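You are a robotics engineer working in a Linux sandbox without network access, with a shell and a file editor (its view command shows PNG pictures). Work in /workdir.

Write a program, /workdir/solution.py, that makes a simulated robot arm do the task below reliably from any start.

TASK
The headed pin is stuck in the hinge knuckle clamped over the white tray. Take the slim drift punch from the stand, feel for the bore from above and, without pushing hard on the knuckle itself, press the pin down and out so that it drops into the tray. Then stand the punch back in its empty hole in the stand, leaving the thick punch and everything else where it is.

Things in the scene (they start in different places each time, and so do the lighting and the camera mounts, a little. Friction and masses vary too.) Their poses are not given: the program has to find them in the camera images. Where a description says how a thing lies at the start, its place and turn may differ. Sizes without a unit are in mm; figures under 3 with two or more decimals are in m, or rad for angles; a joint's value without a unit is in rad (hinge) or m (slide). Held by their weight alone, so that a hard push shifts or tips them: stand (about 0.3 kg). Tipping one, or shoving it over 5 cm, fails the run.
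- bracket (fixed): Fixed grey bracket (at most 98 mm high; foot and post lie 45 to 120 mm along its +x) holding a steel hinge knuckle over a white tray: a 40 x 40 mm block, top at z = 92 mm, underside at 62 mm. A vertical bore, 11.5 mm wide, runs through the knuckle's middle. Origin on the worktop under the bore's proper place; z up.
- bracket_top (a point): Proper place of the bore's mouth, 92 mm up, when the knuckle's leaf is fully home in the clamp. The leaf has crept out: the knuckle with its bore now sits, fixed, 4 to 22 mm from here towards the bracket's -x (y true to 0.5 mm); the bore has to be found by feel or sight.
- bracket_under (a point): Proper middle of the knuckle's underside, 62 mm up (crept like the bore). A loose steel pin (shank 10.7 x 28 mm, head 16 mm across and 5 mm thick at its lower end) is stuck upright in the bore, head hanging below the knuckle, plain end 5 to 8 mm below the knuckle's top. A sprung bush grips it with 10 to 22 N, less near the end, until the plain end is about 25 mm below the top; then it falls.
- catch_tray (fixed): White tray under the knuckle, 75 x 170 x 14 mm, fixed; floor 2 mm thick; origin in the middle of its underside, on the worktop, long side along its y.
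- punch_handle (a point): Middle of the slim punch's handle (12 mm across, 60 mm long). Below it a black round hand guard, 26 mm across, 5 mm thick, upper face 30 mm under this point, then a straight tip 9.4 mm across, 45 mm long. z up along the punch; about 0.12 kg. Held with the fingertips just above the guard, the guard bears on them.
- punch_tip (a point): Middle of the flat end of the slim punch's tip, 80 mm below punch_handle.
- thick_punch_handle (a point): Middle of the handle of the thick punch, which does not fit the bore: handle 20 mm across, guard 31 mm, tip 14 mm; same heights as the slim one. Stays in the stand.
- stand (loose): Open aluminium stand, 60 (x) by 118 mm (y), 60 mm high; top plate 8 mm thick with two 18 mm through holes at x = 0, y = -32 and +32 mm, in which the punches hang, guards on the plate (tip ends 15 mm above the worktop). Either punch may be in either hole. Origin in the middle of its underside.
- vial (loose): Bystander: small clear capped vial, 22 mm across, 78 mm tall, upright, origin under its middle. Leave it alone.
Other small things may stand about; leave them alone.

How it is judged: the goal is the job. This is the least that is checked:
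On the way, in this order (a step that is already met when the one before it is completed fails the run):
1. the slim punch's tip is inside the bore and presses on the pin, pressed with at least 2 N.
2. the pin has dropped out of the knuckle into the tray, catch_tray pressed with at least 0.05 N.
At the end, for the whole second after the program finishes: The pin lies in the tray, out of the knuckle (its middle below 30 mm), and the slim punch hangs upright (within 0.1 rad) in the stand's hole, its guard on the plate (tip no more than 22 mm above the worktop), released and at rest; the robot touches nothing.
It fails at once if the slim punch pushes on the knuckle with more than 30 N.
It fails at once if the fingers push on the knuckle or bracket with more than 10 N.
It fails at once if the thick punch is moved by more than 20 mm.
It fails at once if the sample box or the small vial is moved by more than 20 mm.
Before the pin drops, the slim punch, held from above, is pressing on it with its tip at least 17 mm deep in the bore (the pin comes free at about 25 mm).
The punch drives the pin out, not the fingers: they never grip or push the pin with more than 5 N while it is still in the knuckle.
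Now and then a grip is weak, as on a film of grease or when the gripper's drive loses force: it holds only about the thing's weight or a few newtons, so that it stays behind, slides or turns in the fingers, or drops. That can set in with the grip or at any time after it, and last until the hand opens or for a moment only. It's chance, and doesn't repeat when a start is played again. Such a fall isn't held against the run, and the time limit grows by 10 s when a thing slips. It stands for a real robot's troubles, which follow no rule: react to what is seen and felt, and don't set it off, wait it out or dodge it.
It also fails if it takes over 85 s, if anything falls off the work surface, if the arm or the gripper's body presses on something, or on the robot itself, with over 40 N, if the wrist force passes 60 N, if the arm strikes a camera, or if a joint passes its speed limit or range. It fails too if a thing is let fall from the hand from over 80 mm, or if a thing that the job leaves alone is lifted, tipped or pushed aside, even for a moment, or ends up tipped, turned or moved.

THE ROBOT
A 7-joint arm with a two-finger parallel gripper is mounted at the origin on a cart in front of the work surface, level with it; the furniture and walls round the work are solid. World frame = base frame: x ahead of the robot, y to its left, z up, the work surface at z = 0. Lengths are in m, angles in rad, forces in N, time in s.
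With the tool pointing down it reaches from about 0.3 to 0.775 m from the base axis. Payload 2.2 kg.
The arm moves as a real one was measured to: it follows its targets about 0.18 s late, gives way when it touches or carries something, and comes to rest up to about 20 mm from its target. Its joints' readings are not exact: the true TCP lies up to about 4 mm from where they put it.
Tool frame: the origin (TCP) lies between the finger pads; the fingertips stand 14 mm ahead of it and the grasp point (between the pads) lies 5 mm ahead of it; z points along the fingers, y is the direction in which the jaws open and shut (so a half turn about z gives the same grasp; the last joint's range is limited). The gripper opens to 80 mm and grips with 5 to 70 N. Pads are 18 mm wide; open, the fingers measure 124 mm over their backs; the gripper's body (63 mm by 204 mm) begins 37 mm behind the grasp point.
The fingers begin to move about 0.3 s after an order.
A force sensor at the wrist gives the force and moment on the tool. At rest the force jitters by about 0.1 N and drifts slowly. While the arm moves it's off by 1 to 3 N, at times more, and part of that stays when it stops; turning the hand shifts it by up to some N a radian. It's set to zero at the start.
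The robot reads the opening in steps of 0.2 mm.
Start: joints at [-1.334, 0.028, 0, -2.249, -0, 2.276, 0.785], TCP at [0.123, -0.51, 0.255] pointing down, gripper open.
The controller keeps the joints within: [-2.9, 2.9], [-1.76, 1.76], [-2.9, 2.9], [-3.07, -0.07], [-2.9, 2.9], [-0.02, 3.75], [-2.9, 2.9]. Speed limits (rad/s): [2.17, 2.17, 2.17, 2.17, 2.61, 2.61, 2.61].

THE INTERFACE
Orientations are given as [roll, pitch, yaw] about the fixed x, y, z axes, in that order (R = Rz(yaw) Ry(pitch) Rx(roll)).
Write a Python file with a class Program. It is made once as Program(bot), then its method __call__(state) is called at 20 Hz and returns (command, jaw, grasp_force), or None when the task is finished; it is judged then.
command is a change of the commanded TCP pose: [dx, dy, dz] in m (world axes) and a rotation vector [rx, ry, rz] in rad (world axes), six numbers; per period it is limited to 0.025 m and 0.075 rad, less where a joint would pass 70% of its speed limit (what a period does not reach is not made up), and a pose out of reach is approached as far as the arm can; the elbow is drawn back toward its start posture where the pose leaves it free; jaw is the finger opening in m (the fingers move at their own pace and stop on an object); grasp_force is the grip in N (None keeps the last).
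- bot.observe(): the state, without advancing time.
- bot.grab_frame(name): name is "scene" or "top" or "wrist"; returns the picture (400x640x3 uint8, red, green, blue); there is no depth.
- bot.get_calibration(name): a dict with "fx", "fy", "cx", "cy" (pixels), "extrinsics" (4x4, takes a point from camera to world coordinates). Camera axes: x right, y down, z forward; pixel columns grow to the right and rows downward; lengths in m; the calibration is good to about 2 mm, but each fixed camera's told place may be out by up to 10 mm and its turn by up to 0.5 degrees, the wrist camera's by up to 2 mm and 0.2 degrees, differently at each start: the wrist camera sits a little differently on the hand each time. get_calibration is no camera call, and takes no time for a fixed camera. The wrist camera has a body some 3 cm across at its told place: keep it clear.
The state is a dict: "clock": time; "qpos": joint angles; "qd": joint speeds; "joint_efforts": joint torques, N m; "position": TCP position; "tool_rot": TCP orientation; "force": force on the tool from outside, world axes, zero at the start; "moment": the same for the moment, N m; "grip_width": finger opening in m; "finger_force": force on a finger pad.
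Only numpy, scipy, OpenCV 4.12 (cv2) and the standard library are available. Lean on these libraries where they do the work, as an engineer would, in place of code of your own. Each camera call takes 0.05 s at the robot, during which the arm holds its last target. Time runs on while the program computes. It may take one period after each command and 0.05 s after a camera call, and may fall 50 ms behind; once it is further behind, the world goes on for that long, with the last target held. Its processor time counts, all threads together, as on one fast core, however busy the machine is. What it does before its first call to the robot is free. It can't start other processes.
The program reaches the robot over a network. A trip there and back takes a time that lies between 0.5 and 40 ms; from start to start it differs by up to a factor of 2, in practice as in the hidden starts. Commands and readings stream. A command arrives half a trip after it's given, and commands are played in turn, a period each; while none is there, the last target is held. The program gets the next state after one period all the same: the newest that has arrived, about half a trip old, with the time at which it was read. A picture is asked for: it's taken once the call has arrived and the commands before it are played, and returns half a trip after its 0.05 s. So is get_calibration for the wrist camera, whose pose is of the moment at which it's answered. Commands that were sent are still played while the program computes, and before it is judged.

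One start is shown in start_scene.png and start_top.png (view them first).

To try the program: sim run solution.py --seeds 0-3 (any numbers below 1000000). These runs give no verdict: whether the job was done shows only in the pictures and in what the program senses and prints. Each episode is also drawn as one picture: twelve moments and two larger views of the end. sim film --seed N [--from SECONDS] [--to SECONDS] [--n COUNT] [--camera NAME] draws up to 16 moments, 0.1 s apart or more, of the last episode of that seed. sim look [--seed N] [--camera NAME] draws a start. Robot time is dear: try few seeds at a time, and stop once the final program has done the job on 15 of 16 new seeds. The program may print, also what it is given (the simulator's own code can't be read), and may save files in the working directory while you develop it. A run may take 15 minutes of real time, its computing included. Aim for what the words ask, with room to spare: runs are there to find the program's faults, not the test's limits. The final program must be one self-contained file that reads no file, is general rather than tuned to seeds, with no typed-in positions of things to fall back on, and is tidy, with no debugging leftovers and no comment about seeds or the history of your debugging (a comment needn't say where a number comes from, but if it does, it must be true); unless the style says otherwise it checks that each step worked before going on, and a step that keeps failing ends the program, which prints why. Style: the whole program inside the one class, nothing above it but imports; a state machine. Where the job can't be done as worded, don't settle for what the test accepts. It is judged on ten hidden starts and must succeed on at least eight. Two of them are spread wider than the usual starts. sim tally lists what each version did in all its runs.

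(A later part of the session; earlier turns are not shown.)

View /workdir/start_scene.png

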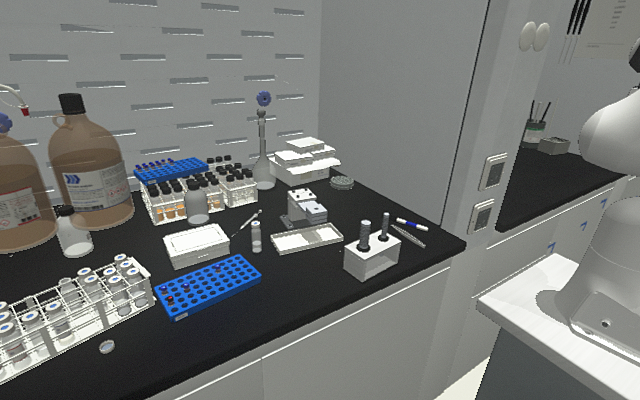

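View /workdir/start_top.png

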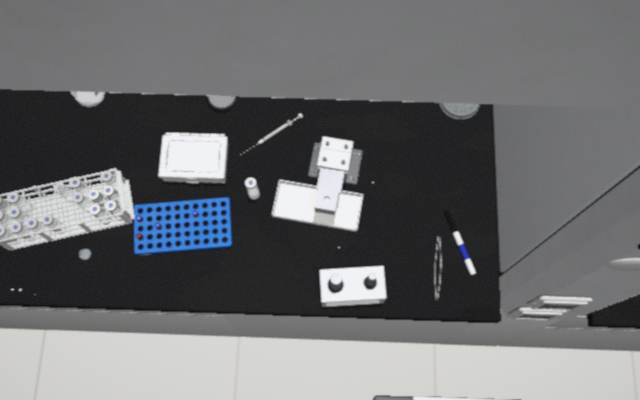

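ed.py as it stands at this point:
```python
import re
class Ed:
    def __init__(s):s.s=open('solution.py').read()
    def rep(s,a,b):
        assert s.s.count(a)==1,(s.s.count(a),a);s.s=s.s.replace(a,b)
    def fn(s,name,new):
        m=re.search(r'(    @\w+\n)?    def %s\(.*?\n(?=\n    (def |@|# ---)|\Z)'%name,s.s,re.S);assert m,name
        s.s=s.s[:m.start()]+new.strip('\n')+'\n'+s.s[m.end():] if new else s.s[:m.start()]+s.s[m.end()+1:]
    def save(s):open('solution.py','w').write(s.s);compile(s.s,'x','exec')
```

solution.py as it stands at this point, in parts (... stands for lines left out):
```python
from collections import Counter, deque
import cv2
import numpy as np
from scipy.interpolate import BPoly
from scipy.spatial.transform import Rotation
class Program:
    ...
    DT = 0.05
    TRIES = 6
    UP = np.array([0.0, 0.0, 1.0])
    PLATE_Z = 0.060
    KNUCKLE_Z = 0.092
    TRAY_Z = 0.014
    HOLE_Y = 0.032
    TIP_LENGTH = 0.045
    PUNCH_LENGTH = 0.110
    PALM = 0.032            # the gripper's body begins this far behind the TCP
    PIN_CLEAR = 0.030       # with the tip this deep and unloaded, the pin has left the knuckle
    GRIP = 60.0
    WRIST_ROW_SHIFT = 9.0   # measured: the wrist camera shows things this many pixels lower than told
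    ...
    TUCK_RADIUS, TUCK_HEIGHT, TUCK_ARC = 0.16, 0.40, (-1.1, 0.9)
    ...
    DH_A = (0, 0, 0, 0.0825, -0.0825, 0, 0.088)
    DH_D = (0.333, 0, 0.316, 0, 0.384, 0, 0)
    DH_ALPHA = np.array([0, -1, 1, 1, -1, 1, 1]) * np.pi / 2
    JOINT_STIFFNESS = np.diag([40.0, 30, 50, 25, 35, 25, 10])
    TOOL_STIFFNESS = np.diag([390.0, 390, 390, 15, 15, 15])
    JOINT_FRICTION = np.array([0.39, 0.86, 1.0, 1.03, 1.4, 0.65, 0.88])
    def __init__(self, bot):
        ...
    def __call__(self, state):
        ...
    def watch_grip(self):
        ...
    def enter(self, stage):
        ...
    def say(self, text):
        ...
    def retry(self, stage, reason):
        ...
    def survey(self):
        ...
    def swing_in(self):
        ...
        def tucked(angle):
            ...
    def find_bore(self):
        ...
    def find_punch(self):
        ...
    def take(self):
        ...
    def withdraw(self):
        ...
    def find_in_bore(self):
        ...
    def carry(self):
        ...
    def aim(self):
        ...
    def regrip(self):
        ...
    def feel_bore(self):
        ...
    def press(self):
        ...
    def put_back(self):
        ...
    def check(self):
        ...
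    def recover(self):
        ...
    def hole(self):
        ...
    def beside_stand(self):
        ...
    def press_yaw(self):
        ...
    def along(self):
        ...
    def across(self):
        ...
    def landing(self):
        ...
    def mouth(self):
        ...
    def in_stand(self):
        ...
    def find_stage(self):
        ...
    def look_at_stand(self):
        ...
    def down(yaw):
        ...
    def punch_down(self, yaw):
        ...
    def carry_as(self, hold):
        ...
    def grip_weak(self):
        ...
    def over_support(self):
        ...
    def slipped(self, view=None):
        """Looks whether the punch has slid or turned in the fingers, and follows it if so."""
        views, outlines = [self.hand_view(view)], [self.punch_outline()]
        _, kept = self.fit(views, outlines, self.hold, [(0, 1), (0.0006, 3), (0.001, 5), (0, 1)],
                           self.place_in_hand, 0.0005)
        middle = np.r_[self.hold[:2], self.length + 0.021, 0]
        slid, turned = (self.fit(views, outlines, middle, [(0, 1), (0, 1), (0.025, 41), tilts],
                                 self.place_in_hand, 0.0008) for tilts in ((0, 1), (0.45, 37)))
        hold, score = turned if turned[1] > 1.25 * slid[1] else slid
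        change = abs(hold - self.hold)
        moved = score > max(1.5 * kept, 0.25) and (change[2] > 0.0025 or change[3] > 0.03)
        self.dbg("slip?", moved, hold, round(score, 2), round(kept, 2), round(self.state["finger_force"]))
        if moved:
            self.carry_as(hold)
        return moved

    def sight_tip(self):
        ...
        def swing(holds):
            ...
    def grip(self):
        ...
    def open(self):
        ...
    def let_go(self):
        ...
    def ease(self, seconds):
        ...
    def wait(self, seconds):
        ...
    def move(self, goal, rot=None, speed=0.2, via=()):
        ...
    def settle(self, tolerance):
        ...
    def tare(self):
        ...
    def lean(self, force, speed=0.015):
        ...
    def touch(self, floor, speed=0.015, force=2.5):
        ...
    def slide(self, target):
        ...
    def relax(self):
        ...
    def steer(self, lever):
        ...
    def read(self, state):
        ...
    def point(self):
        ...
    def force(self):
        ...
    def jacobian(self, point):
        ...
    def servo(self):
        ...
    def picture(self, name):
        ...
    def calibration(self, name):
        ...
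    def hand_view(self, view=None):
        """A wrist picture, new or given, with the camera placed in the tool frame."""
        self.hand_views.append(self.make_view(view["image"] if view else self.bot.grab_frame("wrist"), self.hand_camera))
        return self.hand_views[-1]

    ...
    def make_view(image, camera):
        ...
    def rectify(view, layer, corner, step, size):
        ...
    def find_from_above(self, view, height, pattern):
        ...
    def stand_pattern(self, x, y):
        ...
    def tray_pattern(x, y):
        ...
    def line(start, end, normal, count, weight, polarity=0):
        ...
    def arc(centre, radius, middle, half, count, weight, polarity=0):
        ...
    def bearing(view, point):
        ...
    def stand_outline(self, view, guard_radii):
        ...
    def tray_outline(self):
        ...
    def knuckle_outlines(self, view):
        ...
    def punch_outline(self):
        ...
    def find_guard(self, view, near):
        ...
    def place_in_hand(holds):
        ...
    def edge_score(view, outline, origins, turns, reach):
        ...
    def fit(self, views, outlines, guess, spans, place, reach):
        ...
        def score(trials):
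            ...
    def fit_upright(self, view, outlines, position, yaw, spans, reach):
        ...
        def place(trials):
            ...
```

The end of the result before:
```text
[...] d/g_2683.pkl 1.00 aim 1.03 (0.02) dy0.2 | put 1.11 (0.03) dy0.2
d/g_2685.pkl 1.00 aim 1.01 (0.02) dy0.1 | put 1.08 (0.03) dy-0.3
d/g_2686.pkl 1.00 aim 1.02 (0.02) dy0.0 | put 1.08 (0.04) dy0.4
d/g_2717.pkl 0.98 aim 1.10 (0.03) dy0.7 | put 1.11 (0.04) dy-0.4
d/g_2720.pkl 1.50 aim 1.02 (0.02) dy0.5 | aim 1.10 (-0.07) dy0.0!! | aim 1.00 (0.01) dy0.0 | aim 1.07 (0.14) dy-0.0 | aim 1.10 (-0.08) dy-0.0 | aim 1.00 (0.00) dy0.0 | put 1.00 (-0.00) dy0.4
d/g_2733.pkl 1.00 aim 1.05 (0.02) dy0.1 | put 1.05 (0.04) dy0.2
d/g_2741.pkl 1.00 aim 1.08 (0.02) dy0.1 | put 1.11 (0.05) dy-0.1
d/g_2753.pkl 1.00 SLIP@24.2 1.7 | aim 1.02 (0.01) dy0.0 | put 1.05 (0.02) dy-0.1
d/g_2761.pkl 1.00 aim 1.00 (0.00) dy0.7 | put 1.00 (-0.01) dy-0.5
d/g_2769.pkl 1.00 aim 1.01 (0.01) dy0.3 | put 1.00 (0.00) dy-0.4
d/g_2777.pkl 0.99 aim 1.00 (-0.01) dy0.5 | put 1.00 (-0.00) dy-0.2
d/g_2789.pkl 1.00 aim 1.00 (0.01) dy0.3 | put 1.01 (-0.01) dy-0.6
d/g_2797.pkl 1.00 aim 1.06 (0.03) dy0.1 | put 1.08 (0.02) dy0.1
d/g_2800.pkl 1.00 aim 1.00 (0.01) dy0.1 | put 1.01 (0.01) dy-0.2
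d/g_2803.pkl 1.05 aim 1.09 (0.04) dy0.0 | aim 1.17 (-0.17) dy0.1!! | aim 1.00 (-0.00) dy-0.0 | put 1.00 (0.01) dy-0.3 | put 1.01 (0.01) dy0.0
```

```bash
cd /workdir; sed -i 's/max(1.5 \* kept, 0.25)/max(1.2 * kept, 0.25)/' solution.py; cp solution.py with_dbg.py; sed -i '/self\.dbg(/d' solution.py; awk 'length>120{print FILENAME": "FNR}' solution.py; sed -n 1,480p solution.py
```

```text
solution.py: 632
from collections import Counter, deque

import cv2
import numpy as np
from scipy.interpolate import BPoly
from scipy.spatial.transform import Rotation


class Program:
    """Presses the stuck pin out of the hinge knuckle with the slim punch, then puts the punch back.

    Each state is a generator that yields once per control period and returns the next state.
    States only set a goal for the steered point (the TCP, or the tip of the held punch);
    servo() turns that goal into commands for the soft, sticky arm.
    """

    DT = 0.05
    TRIES = 6
    UP = np.array([0.0, 0.0, 1.0])

    PLATE_Z = 0.060
    KNUCKLE_Z = 0.092
    TRAY_Z = 0.014
    HOLE_Y = 0.032
    TIP_LENGTH = 0.045
    PUNCH_LENGTH = 0.110
    PALM = 0.032            # the gripper's body begins this far behind the TCP
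    PIN_CLEAR = 0.030       # with the tip this deep and unloaded, the pin has left the knuckle
    GRIP = 60.0
    WRIST_ROW_SHIFT = 9.0   # measured: the wrist camera shows things this many pixels lower than told

    # The hand passes the hood's side wall on this circle round the base.
    TUCK_RADIUS, TUCK_HEIGHT, TUCK_ARC = 0.16, 0.40, (-1.1, 0.9)

    # Arm model: modified DH parameters, controller stiffness and joint friction.
    DH_A = (0, 0, 0, 0.0825, -0.0825, 0, 0.088)
    DH_D = (0.333, 0, 0.316, 0, 0.384, 0, 0)
    DH_ALPHA = np.array([0, -1, 1, 1, -1, 1, 1]) * np.pi / 2
    JOINT_STIFFNESS = np.diag([40.0, 30, 50, 25, 35, 25, 10])
    TOOL_STIFFNESS = np.diag([390.0, 390, 390, 15, 15, 15])
    JOINT_FRICTION = np.array([0.39, 0.86, 1.0, 1.03, 1.4, 0.65, 0.88])

    def __init__(self, bot):
        self.bot = bot
        self.read(bot.observe())
        hand = np.eye(4)
        hand[:3, :3], hand[:3, 3] = self.rot.as_matrix(), self.tcp
        self.hand_camera = self.calibration("wrist")
        self.hand_camera["extrinsics"] = np.linalg.inv(hand) @ self.hand_camera["extrinsics"]

        self.goal, self.goal_rot = self.tcp.copy(), self.rot
        self.sent = (self.tcp.copy(), self.rot)
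        self.trail = deque([self.goal.copy()] * 8, maxlen=8)
        self.lever = np.zeros(3)        # the steered point, in the tool frame
        self.bias = np.zeros(6)
        self.feeling = False            # height follows the contact force
        self.force_zero = np.zeros(3)
        self.load = 0.0
        self.jaw = 0.04

        self.stand = self.stand_yaw = self.side = None
        self.tray = self.bore = self.bore_yaw = None
        self.seat = self.seat_yaw = None    # where the punch's guard rests before it is taken
        self.length = None                  # from the TCP to the tip, with the palm on the handle
        self.hold = None                    # the punch's pose in the hand, see place_in_hand
        self.sight = None                   # the line of sight on which the bore was measured
        self.hand_views = deque(maxlen=2)
        self.pin_out = False
        self.failures = Counter()
        self.gave_up = False
        self.enter("survey")

    # ------------------------------------------------------------ state machine

    def __call__(self, state):
        self.read(state)
        if self.hold is not None:
            self.watch_grip()
        while self.stage != "end":
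            try:
                next(self.steps)
                return self.servo(), self.jaw, self.GRIP
            except StopIteration as finished:
                self.enter(finished.value)
        return None

    def watch_grip(self):
        """Breaks off the running state when the grip fails."""
        if self.state["grip_width"] < 0.005:
            self.enter(self.retry("recover", "the punch slipped out of the fingers"))
        elif self.grip_weak() and self.over_support():
            backed_by_palm = self.stage in ("regrip", "press") or (self.stage == "put_back" and self.in_stand())
            if not backed_by_palm:
                self.enter(self.retry("regrip", "the grip gave way"))

    def enter(self, stage):
        self.stage = stage
        self.steps = None if stage == "end" else getattr(self, stage)()

    def say(self, text):
        print(f"{self.state['clock']:.1f} s: {text}")

    def retry(self, stage, reason):
        """The state to go on with after a failed check; the same failure too often ends the job."""
        self.failures[reason] += 1
        if self.failures[reason] < self.TRIES:
            self.say(f"{reason}; trying again")
            return stage
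        self.say(f"giving up: {reason}")
        can_put_back = self.hold is not None and stage != "recover" and not self.gave_up
        self.gave_up = True
        return "withdraw" if can_put_back else "end"

    # ------------------------------------------------------------ states

    def survey(self):
        """Finds the stand and the tray roughly in the top camera."""
        yield
        view = self.picture("top")
        stand_score, self.stand, self.stand_yaw = self.find_from_above(view, self.PLATE_Z, self.stand_pattern)
        tray_score, self.tray, self.bore_yaw = self.find_from_above(view, self.TRAY_Z, self.tray_pattern)
        if stand_score < 0.3 or tray_score < 0.4:
            return self.retry("survey", "the stand or the tray is not seen from above")
        self.bore = np.r_[self.tray[:2], self.KNUCKLE_Z]
        return "swing_in"

    def swing_in(self):
        """Tucks the hand in and swings it past the hood's side wall."""
        def tucked(angle):
            return np.array([self.TUCK_RADIUS * np.cos(angle), self.TUCK_RADIUS * np.sin(angle), self.TUCK_HEIGHT])

        first, last = self.TUCK_ARC
        yield from self.move(tucked(first), self.down(first), 0.25)
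        for share in self.ease(1.8):
            angle = first + share * (last - first)
            self.goal, self.goal_rot = tucked(angle), self.down(angle)
            yield
        yield from self.move(np.array([0.36, 0.30, 0.25]), self.down(np.pi / 2), 0.25)
        return "find_bore"

    def find_bore(self):
        """Finds the tray, and over it the knuckle and its bore, in the wrist camera."""
        reason = "the knuckle is not seen"
        aside = ((0, 0), (-0.03, 0.02), (0.03, 0), (0, 0.04))[self.failures[reason] % 4]
        yield from self.move(self.bore + [*aside, 0.09], self.down(np.pi / 2))
        yield from self.settle(0.01)
        view = self.picture("wrist")
        tray, yaw, _ = self.fit_upright(view, [self.tray_outline()], self.tray, self.bore_yaw,
                                        [(0.036, 19), (0.036, 19), (0, 1), (0.15, 7)], 0.004)
        bore, yaw, score = self.fit_upright(view, self.knuckle_outlines(view), np.r_[tray[:2], self.KNUCKLE_Z], yaw,
                                            [(0.03, 67), (0.036, 81), (0, 1), (0, 1)], 0.0007)
        if score < 0.35:
            return self.retry("find_bore", reason)
        self.tray, self.bore, self.bore_yaw = tray, bore, yaw
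        return "find_punch"

    def find_punch(self):
        """Finds the stand in the wrist camera and tells the slim punch from the thick one."""
        yield from self.look_at_stand()
        view = self.picture("wrist")
        stand, yaw, _ = self.fit_upright(view, [self.stand_outline(view, {-1: 0.014, 1: 0.014})], self.stand,
                                         self.stand_yaw, [(0.033, 23), (0.033, 23), (0, 1), (0.2, 9)], 0.003)
        fits = {side: self.fit_upright(view, [self.stand_outline(view, {side: 0.0127, -side: 0.0152})], stand, yaw,
                                       [(0.002, 5), (0.002, 5), (0.006, 5), (0.02, 3)], 0.0012) for side in (-1, 1)}
        side = self.side or max(fits, key=lambda s: fits[s][2])
        if fits[side][2] < 0.35 or (self.side is None and fits[side][2] < fits[-side][2] + 0.05):
            return self.retry("find_punch", "the punches are not seen in the stand")
        self.stand, self.stand_yaw, self.side = *fits[side][:2], side
        seat = self.find_guard(view, self.hole)
        if seat is None:
            return self.retry("find_punch", "the slim punch is not seen in its hole")
        self.seat, self.seat_yaw = seat, self.stand_yaw + np.pi / 2
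        return "take"

    def take(self):
        """Lowers the palm onto the handle's end, so that it backs the punch up, and grips."""
        height = self.PUNCH_LENGTH - self.TIP_LENGTH - self.PALM
        yield from self.move(self.seat + 0.095 * self.UP, self.down(self.seat_yaw))
        yield from self.settle(0.005)
        yield from self.move(self.seat + (height + 0.008) * self.UP, speed=0.09)
        yield from self.settle(0.0015)
        yield from self.tare()
        touched = yield from self.touch(self.seat[2] + height - 0.008)
        self.length = self.tcp[2] - self.seat[2] + self.TIP_LENGTH
        self.relax()
        if touched and (yield from self.grip()):
            return "withdraw"
        yield from self.let_go()
        return self.retry(self.find_stage(), "the punch was not gripped")

    def withdraw(self):
        """Draws the punch out of the hole it is in, and looks whether it comes along."""
        axis = self.hole[:2] if self.in_stand() else self.goal[:2].copy()
        for height in self.mouth[2] + np.array([-0.025, 0.008]):
            if self.point[2] < height:
                yield from self.move(np.r_[axis, height], speed=0.07)
                yield from self.wait(0.25)
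            if self.slipped():
                return self.retry("regrip", "the grip gave way")
        return "put_back" if self.pin_out or self.gave_up else "carry"

    def find_in_bore(self):
        """Finds the punch hanging by its guard in the emptied knuckle."""
        yield from self.move(self.bore + 0.11 * self.UP, self.down(self.press_yaw))
        yield from self.settle(0.005)
        seat = self.find_guard(self.picture("wrist"), self.bore)
        if seat is None:
            return self.retry("find_in_bore", "the punch is not seen in the bore")
        self.seat, self.seat_yaw = seat, self.press_yaw
        return "take"

    def carry(self):
        """Takes the punch over the knuckle, leaving the stand sideways, away from the thick punch."""
        yield from self.move(self.landing + 0.03 * self.UP, self.punch_down(self.press_yaw),
                             via=[self.beside_stand, self.landing + 0.055 * self.UP])
        yield from self.wait(0.2)
        return self.retry("regrip", "the grip gave way") if self.slipped() else "aim"

    def aim(self):
        """Hovers beside the bore and measures punch and bore in one picture."""
        yield from self.move(self.landing + 0.009 * self.UP, self.punch_down(self.press_yaw), 0.08)
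        yield from self.settle(0.002)
        view = self.picture("wrist")
        if self.slipped(view):
            return self.retry("regrip", "the grip gave way")
        if self.sight_tip():
            return self.retry("aim", "the punch is askew in the fingers")
        bore, _, score = self.fit_upright(view, self.knuckle_outlines(view), self.bore, self.bore_yaw,
                                          [(0.004, 11), (0.004, 11), (0, 1), (0.01, 3)], 0.0007)
        if score > 0.22:
            self.bore = bore
        self.sight = (view["eye"] - self.bore) / (view["eye"] - self.bore)[2]
        self.goal[:2] = self.landing[:2]
        yield from self.tare()
        return "feel_bore"

    def regrip(self):
        """Sets the punch down where it is and grips it afresh, unless that could let it topple."""
        self.goal[:2] = (self.hole if self.in_stand() else self.point)[:2]
        self.relax()
        yield from self.touch(self.mouth[2] - 0.09, speed=0.025, force=4.0)
        self.slipped()
        hanging = self.point[2] < self.mouth[2] - 0.03
        if not hanging and abs(self.hold[3]) > 0.05:
            # With its tip pinned, a loose punch is righted by moving the hand back over the tip.
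            tip = self.point
            self.carry_as(self.hold * [1, 1, 1, 0])
            yield from self.move(np.r_[tip[:2], self.goal[2]], speed=0.03)
            yield from self.wait(0.4)
            self.slipped()
        gap = self.hold[2] - self.length
        if hanging or gap < 0.004 or (gap < 0.008 and self.grip_weak()):
            yield from self.open()
            self.steer(np.array([0, 0, self.length]))
            touched = yield from self.touch(self.mouth[2] - self.TIP_LENGTH - 0.006, speed=0.02)
            if not (touched and (yield from self.grip())):
                return self.retry("recover", "the punch was not gripped")
        self.relax()
        if self.in_stand() or self.pin_out or self.gave_up:
            return "withdraw"
        yield from self.move(np.r_[self.goal[:2], self.bore[2] + 0.009], speed=0.06)
        return "aim"

    def feel_bore(self):
        """Rests the tip lightly on the knuckle and slides it to and fro until it drops into the bore."""
        touched = yield from self.touch(self.KNUCKLE_Z - 0.013)
        if not touched or self.point[2] > self.KNUCKLE_Z + 0.008:
            self.relax()
            return self.retry("aim", "the knuckle's top was not felt")
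        self.bore = self.bore + (self.point[2] - self.bore[2]) * self.sight
        for number, aside in enumerate((0, 0.0014, -0.0014, 0.0028, -0.0028)):
            end = 0.005 * (-1) ** number
            for reach in (-end, end) if number else (end,):
                if (yield from self.slide(self.bore + reach * self.along + aside * self.across)):
                    return "press"
            if self.slipped():
                return self.retry("regrip", "the grip gave way")
        self.relax()
        yield from self.move(self.goal + 0.009 * self.UP)
        return self.retry("aim", "the tip did not drop into the bore")

    def press(self):
        """Drives the pin out. The goal backs off as the tip advances, or the soft arm would lunge."""
        top = self.bore[2]
        for _ in range(4):
            self.feeling, last = True, self.point[2]
            while self.force[2] < 28 and self.point[2] - self.goal[2] < 0.07:
                advance, last = last - self.point[2], self.point[2]
                if top - last + 3 * advance > self.PIN_CLEAR:
                    break
                self.goal[2] += 2 * max(advance, 0) - 0.04 * self.DT
                yield
            self.goal[2] = max(top - self.PIN_CLEAR - 0.004, self.point[2] - 0.012)
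            yield from self.wait(0.5)
            self.slipped()
            self.relax()
            if top - self.point[2] > self.PIN_CLEAR - 0.001 and self.force[2] < 3:
                self.pin_out = True
                self.failures.clear()
                self.say("the pin is out")
                return "withdraw"
        yield from self.move(np.r_[self.goal[:2], top + 0.009], speed=0.06)
        return self.retry("aim", "the pin did not come out")

    def put_back(self):
        """Takes the punch to its hole, from the side, and lowers it until the guard sits on the plate."""
        yaw = self.stand_yaw + np.pi / 2
        if not self.in_stand():
            yield from self.move(self.hole + 0.03 * self.UP, self.punch_down(yaw),
                                 via=[self.bore + 0.055 * self.UP, self.beside_stand])
            yield from self.wait(0.2)
            self.slipped()
        hover = min(self.goal[2], self.hole[2] + 0.008)
        yield from self.move(np.r_[self.hole[:2], hover], self.punch_down(yaw), 0.08)
        yield from self.settle(0.004)
        view = self.picture("wrist")
        moved = self.slipped(view)
        if self.point[2] > self.hole[2] - 0.004 and (moved or self.sight_tip()):
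            return self.retry("put_back", "the punch is askew in the fingers")
        stand, _, score = self.fit_upright(view, [self.stand_outline(view, {-self.side: 0.0152})], self.stand,
                                           self.stand_yaw, [(0.006, 13), (0.006, 13), (0, 1), (0.02, 3)], 0.001)
        if score > 0.35:
            self.stand = stand
        self.goal[:2] = self.hole[:2]
        yield from self.settle(0.0015)
        yield from self.tare()
        seated = self.hole[2] - self.TIP_LENGTH
        yield from self.touch(seated - 0.01, speed=0.02)
        self.slipped()
        self.relax()
        if self.point[2] > seated + 0.012:
            yield from self.move(self.goal + 0.01 * self.UP, speed=0.08)
            return self.retry("put_back", "the punch did not go into its hole")
        yield from self.let_go()
        return "check"

    def check(self):
        """Looks whether the punch hangs in its hole."""
        yield from self.look_at_stand()
        if self.find_guard(self.picture("wrist"), self.hole) is None:
            return self.retry("check", "the punch is not seen back in the stand")
        self.say("the punch is back in the stand")
        return "end"

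    def recover(self):
        """Goes after a punch that has left the fingers: it may hang in the stand or in the emptied bore."""
        self.relax()
        yield from self.let_go()
        if self.in_stand():
            return "check" if self.pin_out or self.gave_up else "find_punch"
        if self.pin_out and np.linalg.norm((self.point - self.bore)[:2]) < 0.03:
            return "find_in_bore"
        self.say("giving up: the punch has fallen over, and it can only be taken upright")
        return "end"

    # ------------------------------------------------------------ places and the held punch

    @property
    def hole(self):
        return self.stand + self.side * self.HOLE_Y * np.array([-np.sin(self.stand_yaw), np.cos(self.stand_yaw), 0])

    @property
    def beside_stand(self):
        return self.hole + [0.07 * np.cos(self.stand_yaw), 0.07 * np.sin(self.stand_yaw), 0.085]

    @property
    def press_yaw(self):
        """Hand yaw at the knuckle: the camera is away from the wall, and sliding toward it takes joint 1 only."""
        return np.arctan2(self.bore[1], self.bore[0]) + np.pi / 2

    @property
    def along(self):
        return np.array([np.cos(self.press_yaw), np.sin(self.press_yaw), 0])

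    @property
    def across(self):
        return np.cross(self.UP, self.along)

    @property
    def landing(self):
        """Where the tip is set on the knuckle: behind the bore, which the camera then still sees."""
        return self.bore - 0.008 * self.along

    @property
    def mouth(self):
        """The mouth of the hole that the hand is over."""
        return self.hole if self.in_stand() else self.bore

    def in_stand(self):
        return np.linalg.norm((self.point - self.hole)[:2]) < 0.03

    def find_stage(self):
        return "find_punch" if self.in_stand() else "find_in_bore"

    def look_at_stand(self):
        yield from self.move(self.stand + 0.125 * self.UP, self.down(self.stand_yaw + np.pi / 2))
        yield from self.settle(0.01)

    @staticmethod
    def down(yaw):
        return Rotation.from_euler("xyz", [np.pi, 0, yaw])

    def punch_down(self, yaw):
        """The hand orientation that makes the held punch vertical."""
        return self.down(yaw) * Rotation.from_euler("y", -self.hold[3])

    def carry_as(self, hold):
        self.hold = hold
        self.steer(self.place_in_hand(hold[None])[0][0])

    def grip_weak(self):
        return self.state["finger_force"] < 0.7 * self.GRIP

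    def over_support(self):
        """Whether the tip is in, or close above, the stand's hole or the knuckle."""
        offset = self.point - self.mouth
        return np.linalg.norm(offset[:2]) < 0.013 and offset[2] < 0.035

    def slipped(self, view=None):
        """Looks whether the punch has slid or turned in the fingers, and follows it if so."""
        views, outlines = [self.hand_view(view)], [self.punch_outline()]
        _, kept = self.fit(views, outlines, self.hold, [(0, 1), (0.0006, 3), (0.001, 5), (0, 1)],
                           self.place_in_hand, 0.0005)
        middle = np.r_[self.hold[:2], self.length + 0.021, 0]
        slid, turned = (self.fit(views, outlines, middle, [(0, 1), (0, 1), (0.025, 41), tilts],
                                 self.place_in_hand, 0.0008) for tilts in ((0, 1), (0.45, 37)))
        hold, score = turned if turned[1] > 1.25 * slid[1] else slid
        change = abs(hold - self.hold)
        moved = score > max(1.2 * kept, 0.25) and (change[2] > 0.0025 or change[3] > 0.03)
        if moved:
            self.carry_as(hold)
        return moved

    def sight_tip(self):
        """Refines the hold from the last two pictures: True if the punch proves to be swung about its guard.

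        The background differs between the two, so an edge in it does not pass for the tip's end.
        """
        def swing(holds):
            return holds - np.outer(holds[:, 3] - self.hold[3], [self.hold[2] - self.TIP_LENGTH, 0, 0, 0])

        straight, swung = (self.fit(self.hand_views, [self.punch_outline()], self.hold,
                                    [(0.002, 7), (0.001, 5), (0, 1), tilts],
                                    lambda holds: self.place_in_hand(swing(holds)), 0.0005)
                           for tilts in ((0, 1), (0.3, 41)))
        askew = swung[1] > 1.1 * straight[1] and abs(swung[0][3] - self.hold[3]) > 0.07
        self.carry_as(swing(swung[0][None])[0] if askew else straight[0])
        return askew

    def grip(self):
        """Closes the fingers and measures the punch in them: True if it is there."""
        self.jaw = 0.0
        yield from self.wait(0.5)
        for _ in range(20):
            width = self.state["grip_width"]
            yield from self.wait(0.1)
            if width < 0.025 and abs(width - self.state["grip_width"]) < 0.0003:
                break
        hold, score = self.fit([self.hand_view()], [self.punch_outline()], [0, 0, self.length, 0],
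                               [(0.007, 15), (0.004, 9), (0, 1), (0, 1)], self.place_in_hand, 0.001)
        if score > 0.15 and 0.008 < self.state["grip_width"] < 0.015:
            self.carry_as(hold)
        return self.hold is not None

    def open(self):
        self.hold, self.jaw = None, 0.04
        for _ in range(30):
            if self.state["grip_width"] > 0.034:
                break
            yield

    def let_go(self):
        """Opens the fingers and lifts them off the handle."""
        yield from self.open()
        self.steer(np.zeros(3))
        yield from self.move(self.goal + 0.065 * self.UP, speed=0.13)

    # ------------------------------------------------------------ motion

    def ease(self, seconds):
```

```bash
cd /workdir; python3 - <<'E'
from ed import Ed
import re
e=Ed()
def cut(name):
    m=re.search(r'    def %s\(.*?\n(?=\n    (def |@|# ---))'%name,e.s,re.S);t=m[0];e.s=e.s[:m.start()]+e.s[m.end()+1:];return t
a,b=cut('regrip'),cut('find_in_bore')
e.rep("    def recover(self):",a+"\n    def recover(self):")
e.rep("    # ------------------------------------------------------------ places",b+"\n    # ------------------------------------------------------------ places")
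e.rep("tray_score < 0.4","tray_score < 0.5")
e.rep("[(0.033, 23), (0.033, 23)","[(0.039, 27), (0.039, 27)")
e.rep("# measured: the wrist camera shows things this many pixels lower than told","# measured: the wrist camera shows things about this many pixels lower than told")
e.rep("on this circle round the base.","on this circle round the base, then enters the hood.")
e.rep("(-1.1, 0.9)\n","(-1.1, 0.9)\n    ENTRY = np.array([0.36, 0.30, 0.25])\n")
e.rep("self.move(np.array([0.36, 0.30, 0.25]),","self.move(self.ENTRY,")
e.rep("        self.pin_out = False\n","        self.pin_felt = self.pin_out = False\n")
e.rep("                self.goal[2] += 2 * max","                self.pin_felt |= self.force[2] > 5\n                self.goal[2] += 2 * max")
e.rep("if top - self.point[2] > self.PIN_CLEAR - 0.001 and","if self.pin_felt and top - self.point[2] > self.PIN_CLEAR - 0.001 and")
e.rep("the punch has fallen over, and it can only be taken upright","the punch fell where it cannot hang, and it can only be taken upright")
e.rep('''        self.hand_views.append(self.make_view(view["image"] if view else self.bot.grab_frame("wrist"), self.hand_camera))
''','''        image = view["image"] if view else self.bot.grab_frame("wrist")
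        self.hand_views.append(self.make_view(image, self.hand_camera))
''')
e.save()
E
awk 'length>120{print FILENAME": "FNR}' solution.py; grep -n "dbg\|seed" solution.py; sim run solution.py --seeds 100-115 | tee log_final.txt | grep -v printed
```

```text
seed 100: ran (39.06 s, 0.37 s of it while the program computed)
  peaks (forces smoothed over 0.04 s; joint_speed as a share of its limit): {'wrist_N': 8.02, 'joint_speed': 0.6}
    25.5 s: the pin is out
    37.7 s: the punch is back in the stand
seed 101: ran (37.37 s, 0.74 s of it while the program computed)
  peaks (forces smoothed over 0.04 s; joint_speed as a share of its limit): {'wrist_N': 9.87, 'joint_speed': 0.6}
    24.1 s: the pin is out
    36.0 s: the punch is back in the stand
seed 102: ran (38.07 s, 0.44 s of it while the program computed)
  peaks (forces smoothed over 0.04 s; joint_speed as a share of its limit): {'wrist_N': 10.52, 'joint_speed': 0.6}
    24.8 s: the pin is out
    36.6 s: the punch is back in the stand
seed 103: ran (39.56 s, 0.33 s of it while the program computed)
  peaks (forces smoothed over 0.04 s; joint_speed as a share of its limit): {'wrist_N': 7.34, 'joint_speed': 0.6}
    26.5 s: the pin is out
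    38.2 s: the punch is back in the stand
seed 104: ran (35.58 s, 0.27 s of it while the program computed)
  peaks (forces smoothed over 0.04 s; joint_speed as a share of its limit): {'wrist_N': 7.18, 'joint_speed': 0.6}
    23.6 s: the pin is out
    34.2 s: the punch is back in the stand
seed 105: ran (36.58 s, 0.34 s of it while the program computed)
  peaks (forces smoothed over 0.04 s; joint_speed as a share of its limit): {'wrist_N': 8.88, 'joint_speed': 0.6}
    24.3 s: the pin is out
    35.2 s: the punch is back in the stand
seed 106: ran (35.18 s, 0.44 s of it while the program computed)
  peaks (forces smoothed over 0.04 s; joint_speed as a share of its limit): {'wrist_N': 7.3, 'joint_speed': 0.6}
    23.2 s: the pin is out
    33.8 s: the punch is back in the stand
seed 107: ran (40.27 s, 0.24 s of it while the program computed)
  peaks (forces smoothed over 0.04 s; joint_speed as a share of its limit): {'wrist_N': 7.11, 'joint_speed': 0.6}
    18.4 s: the grip gave way; trying again
    28.4 s: the pin is out
    38.9 s: the punch is back in the stand
seed 108: ran (37.38 s, 0.33 s of it while the program computed)
  peaks (forces smoothed over 0.04 s; joint_speed as a share of its limit): {'wrist_N': 8.43, 'joint_speed': 0.6}
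    24.9 s: the pin is out
    36.0 s: the punch is back in the stand
seed 109: ran (37.81 s, 0.3 s of it while the program computed)
  peaks (forces smoothed over 0.04 s; joint_speed as a share of its limit): {'wrist_N': 8.77, 'joint_speed': 0.6}
    24.6 s: the pin is out
    36.4 s: the punch is back in the stand
seed 110: ran (36.55 s, 0.23 s of it while the program computed)
  peaks (forces smoothed over 0.04 s; joint_speed as a share of its limit): {'wrist_N': 6.85, 'joint_speed': 0.6}
    23.6 s: the pin is out
    35.1 s: the punch is back in the stand
seed 111: ran (34.98 s, 0.26 s of it while the program computed)
  peaks (forces smoothed over 0.04 s; joint_speed as a share of its limit): {'wrist_N': 9.51, 'joint_speed': 0.6}
    22.8 s: the pin is out
    33.6 s: the punch is back in the stand
seed 112: ran (38.84 s, 0.27 s of it while the program computed)
  peaks (forces smoothed over 0.04 s; joint_speed as a share of its limit): {'wrist_N': 7.67, 'joint_speed': 0.6}
    15.3 s: the grip gave way; trying again
    26.8 s: the pin is out
    37.4 s: the punch is back in the stand
seed 113: ran (37.19 s, 0.27 s of it while the program computed)
  peaks (forces smoothed over 0.04 s; joint_speed as a share of its limit): {'wrist_N': 9.32, 'joint_speed': 0.6}
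    24.6 s: the pin is out
    35.8 s: the punch is back in the stand
seed 114: ran (46.22 s, 0.24 s of it while the program computed)
  peaks (forces smoothed over 0.04 s; joint_speed as a share of its limit): {'wrist_N': 8.83, 'joint_speed': 0.6}
    17.5 s: the grip gave way; trying again
    33.5 s: the pin is out
    44.8 s: the punch is back in the stand
seed 115: ran (36.0 s, 0.18 s of it while the program computed)
  peaks (forces smoothed over 0.04 s; joint_speed as a share of its limit): {'wrist_N': 7.19, 'joint_speed': 0.6}
    24.1 s: the pin is out
    34.6 s: the punch is back in the stand
seed 100 drawn, picture: /workdir/pics/film_78_100.png
seed 101 drawn, picture: /workdir/pics/film_78_101.png
seed 102 drawn, picture: /workdir/pics/film_78_102.png
seed 103 drawn, picture: /workdir/pics/film_78_103.png
seed 104 drawn, picture: /workdir/pics/film_78_104.png
seed 105 drawn, picture: /workdir/pics/film_78_105.png
seed 106 drawn, picture: /workdir/pics/film_78_106.png
seed 107 drawn, picture: /workdir/pics/film_78_107.png
seed 108 drawn, picture: /workdir/pics/film_78_108.png
seed 109 drawn, picture: /workdir/pics/film_78_109.png
seed 110 drawn, picture: /workdir/pics/film_78_110.png
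seed 111 drawn, picture: /workdir/pics/film_78_111.png
seed 112 drawn, picture: /workdir/pics/film_78_112.png
seed 113 drawn, picture: /workdir/pics/film_78_113.png
seed 114 drawn, picture: /workdir/pics/film_78_114.png
seed 115 drawn, picture: /workdir/pics/film_78_115.png
16 run
```

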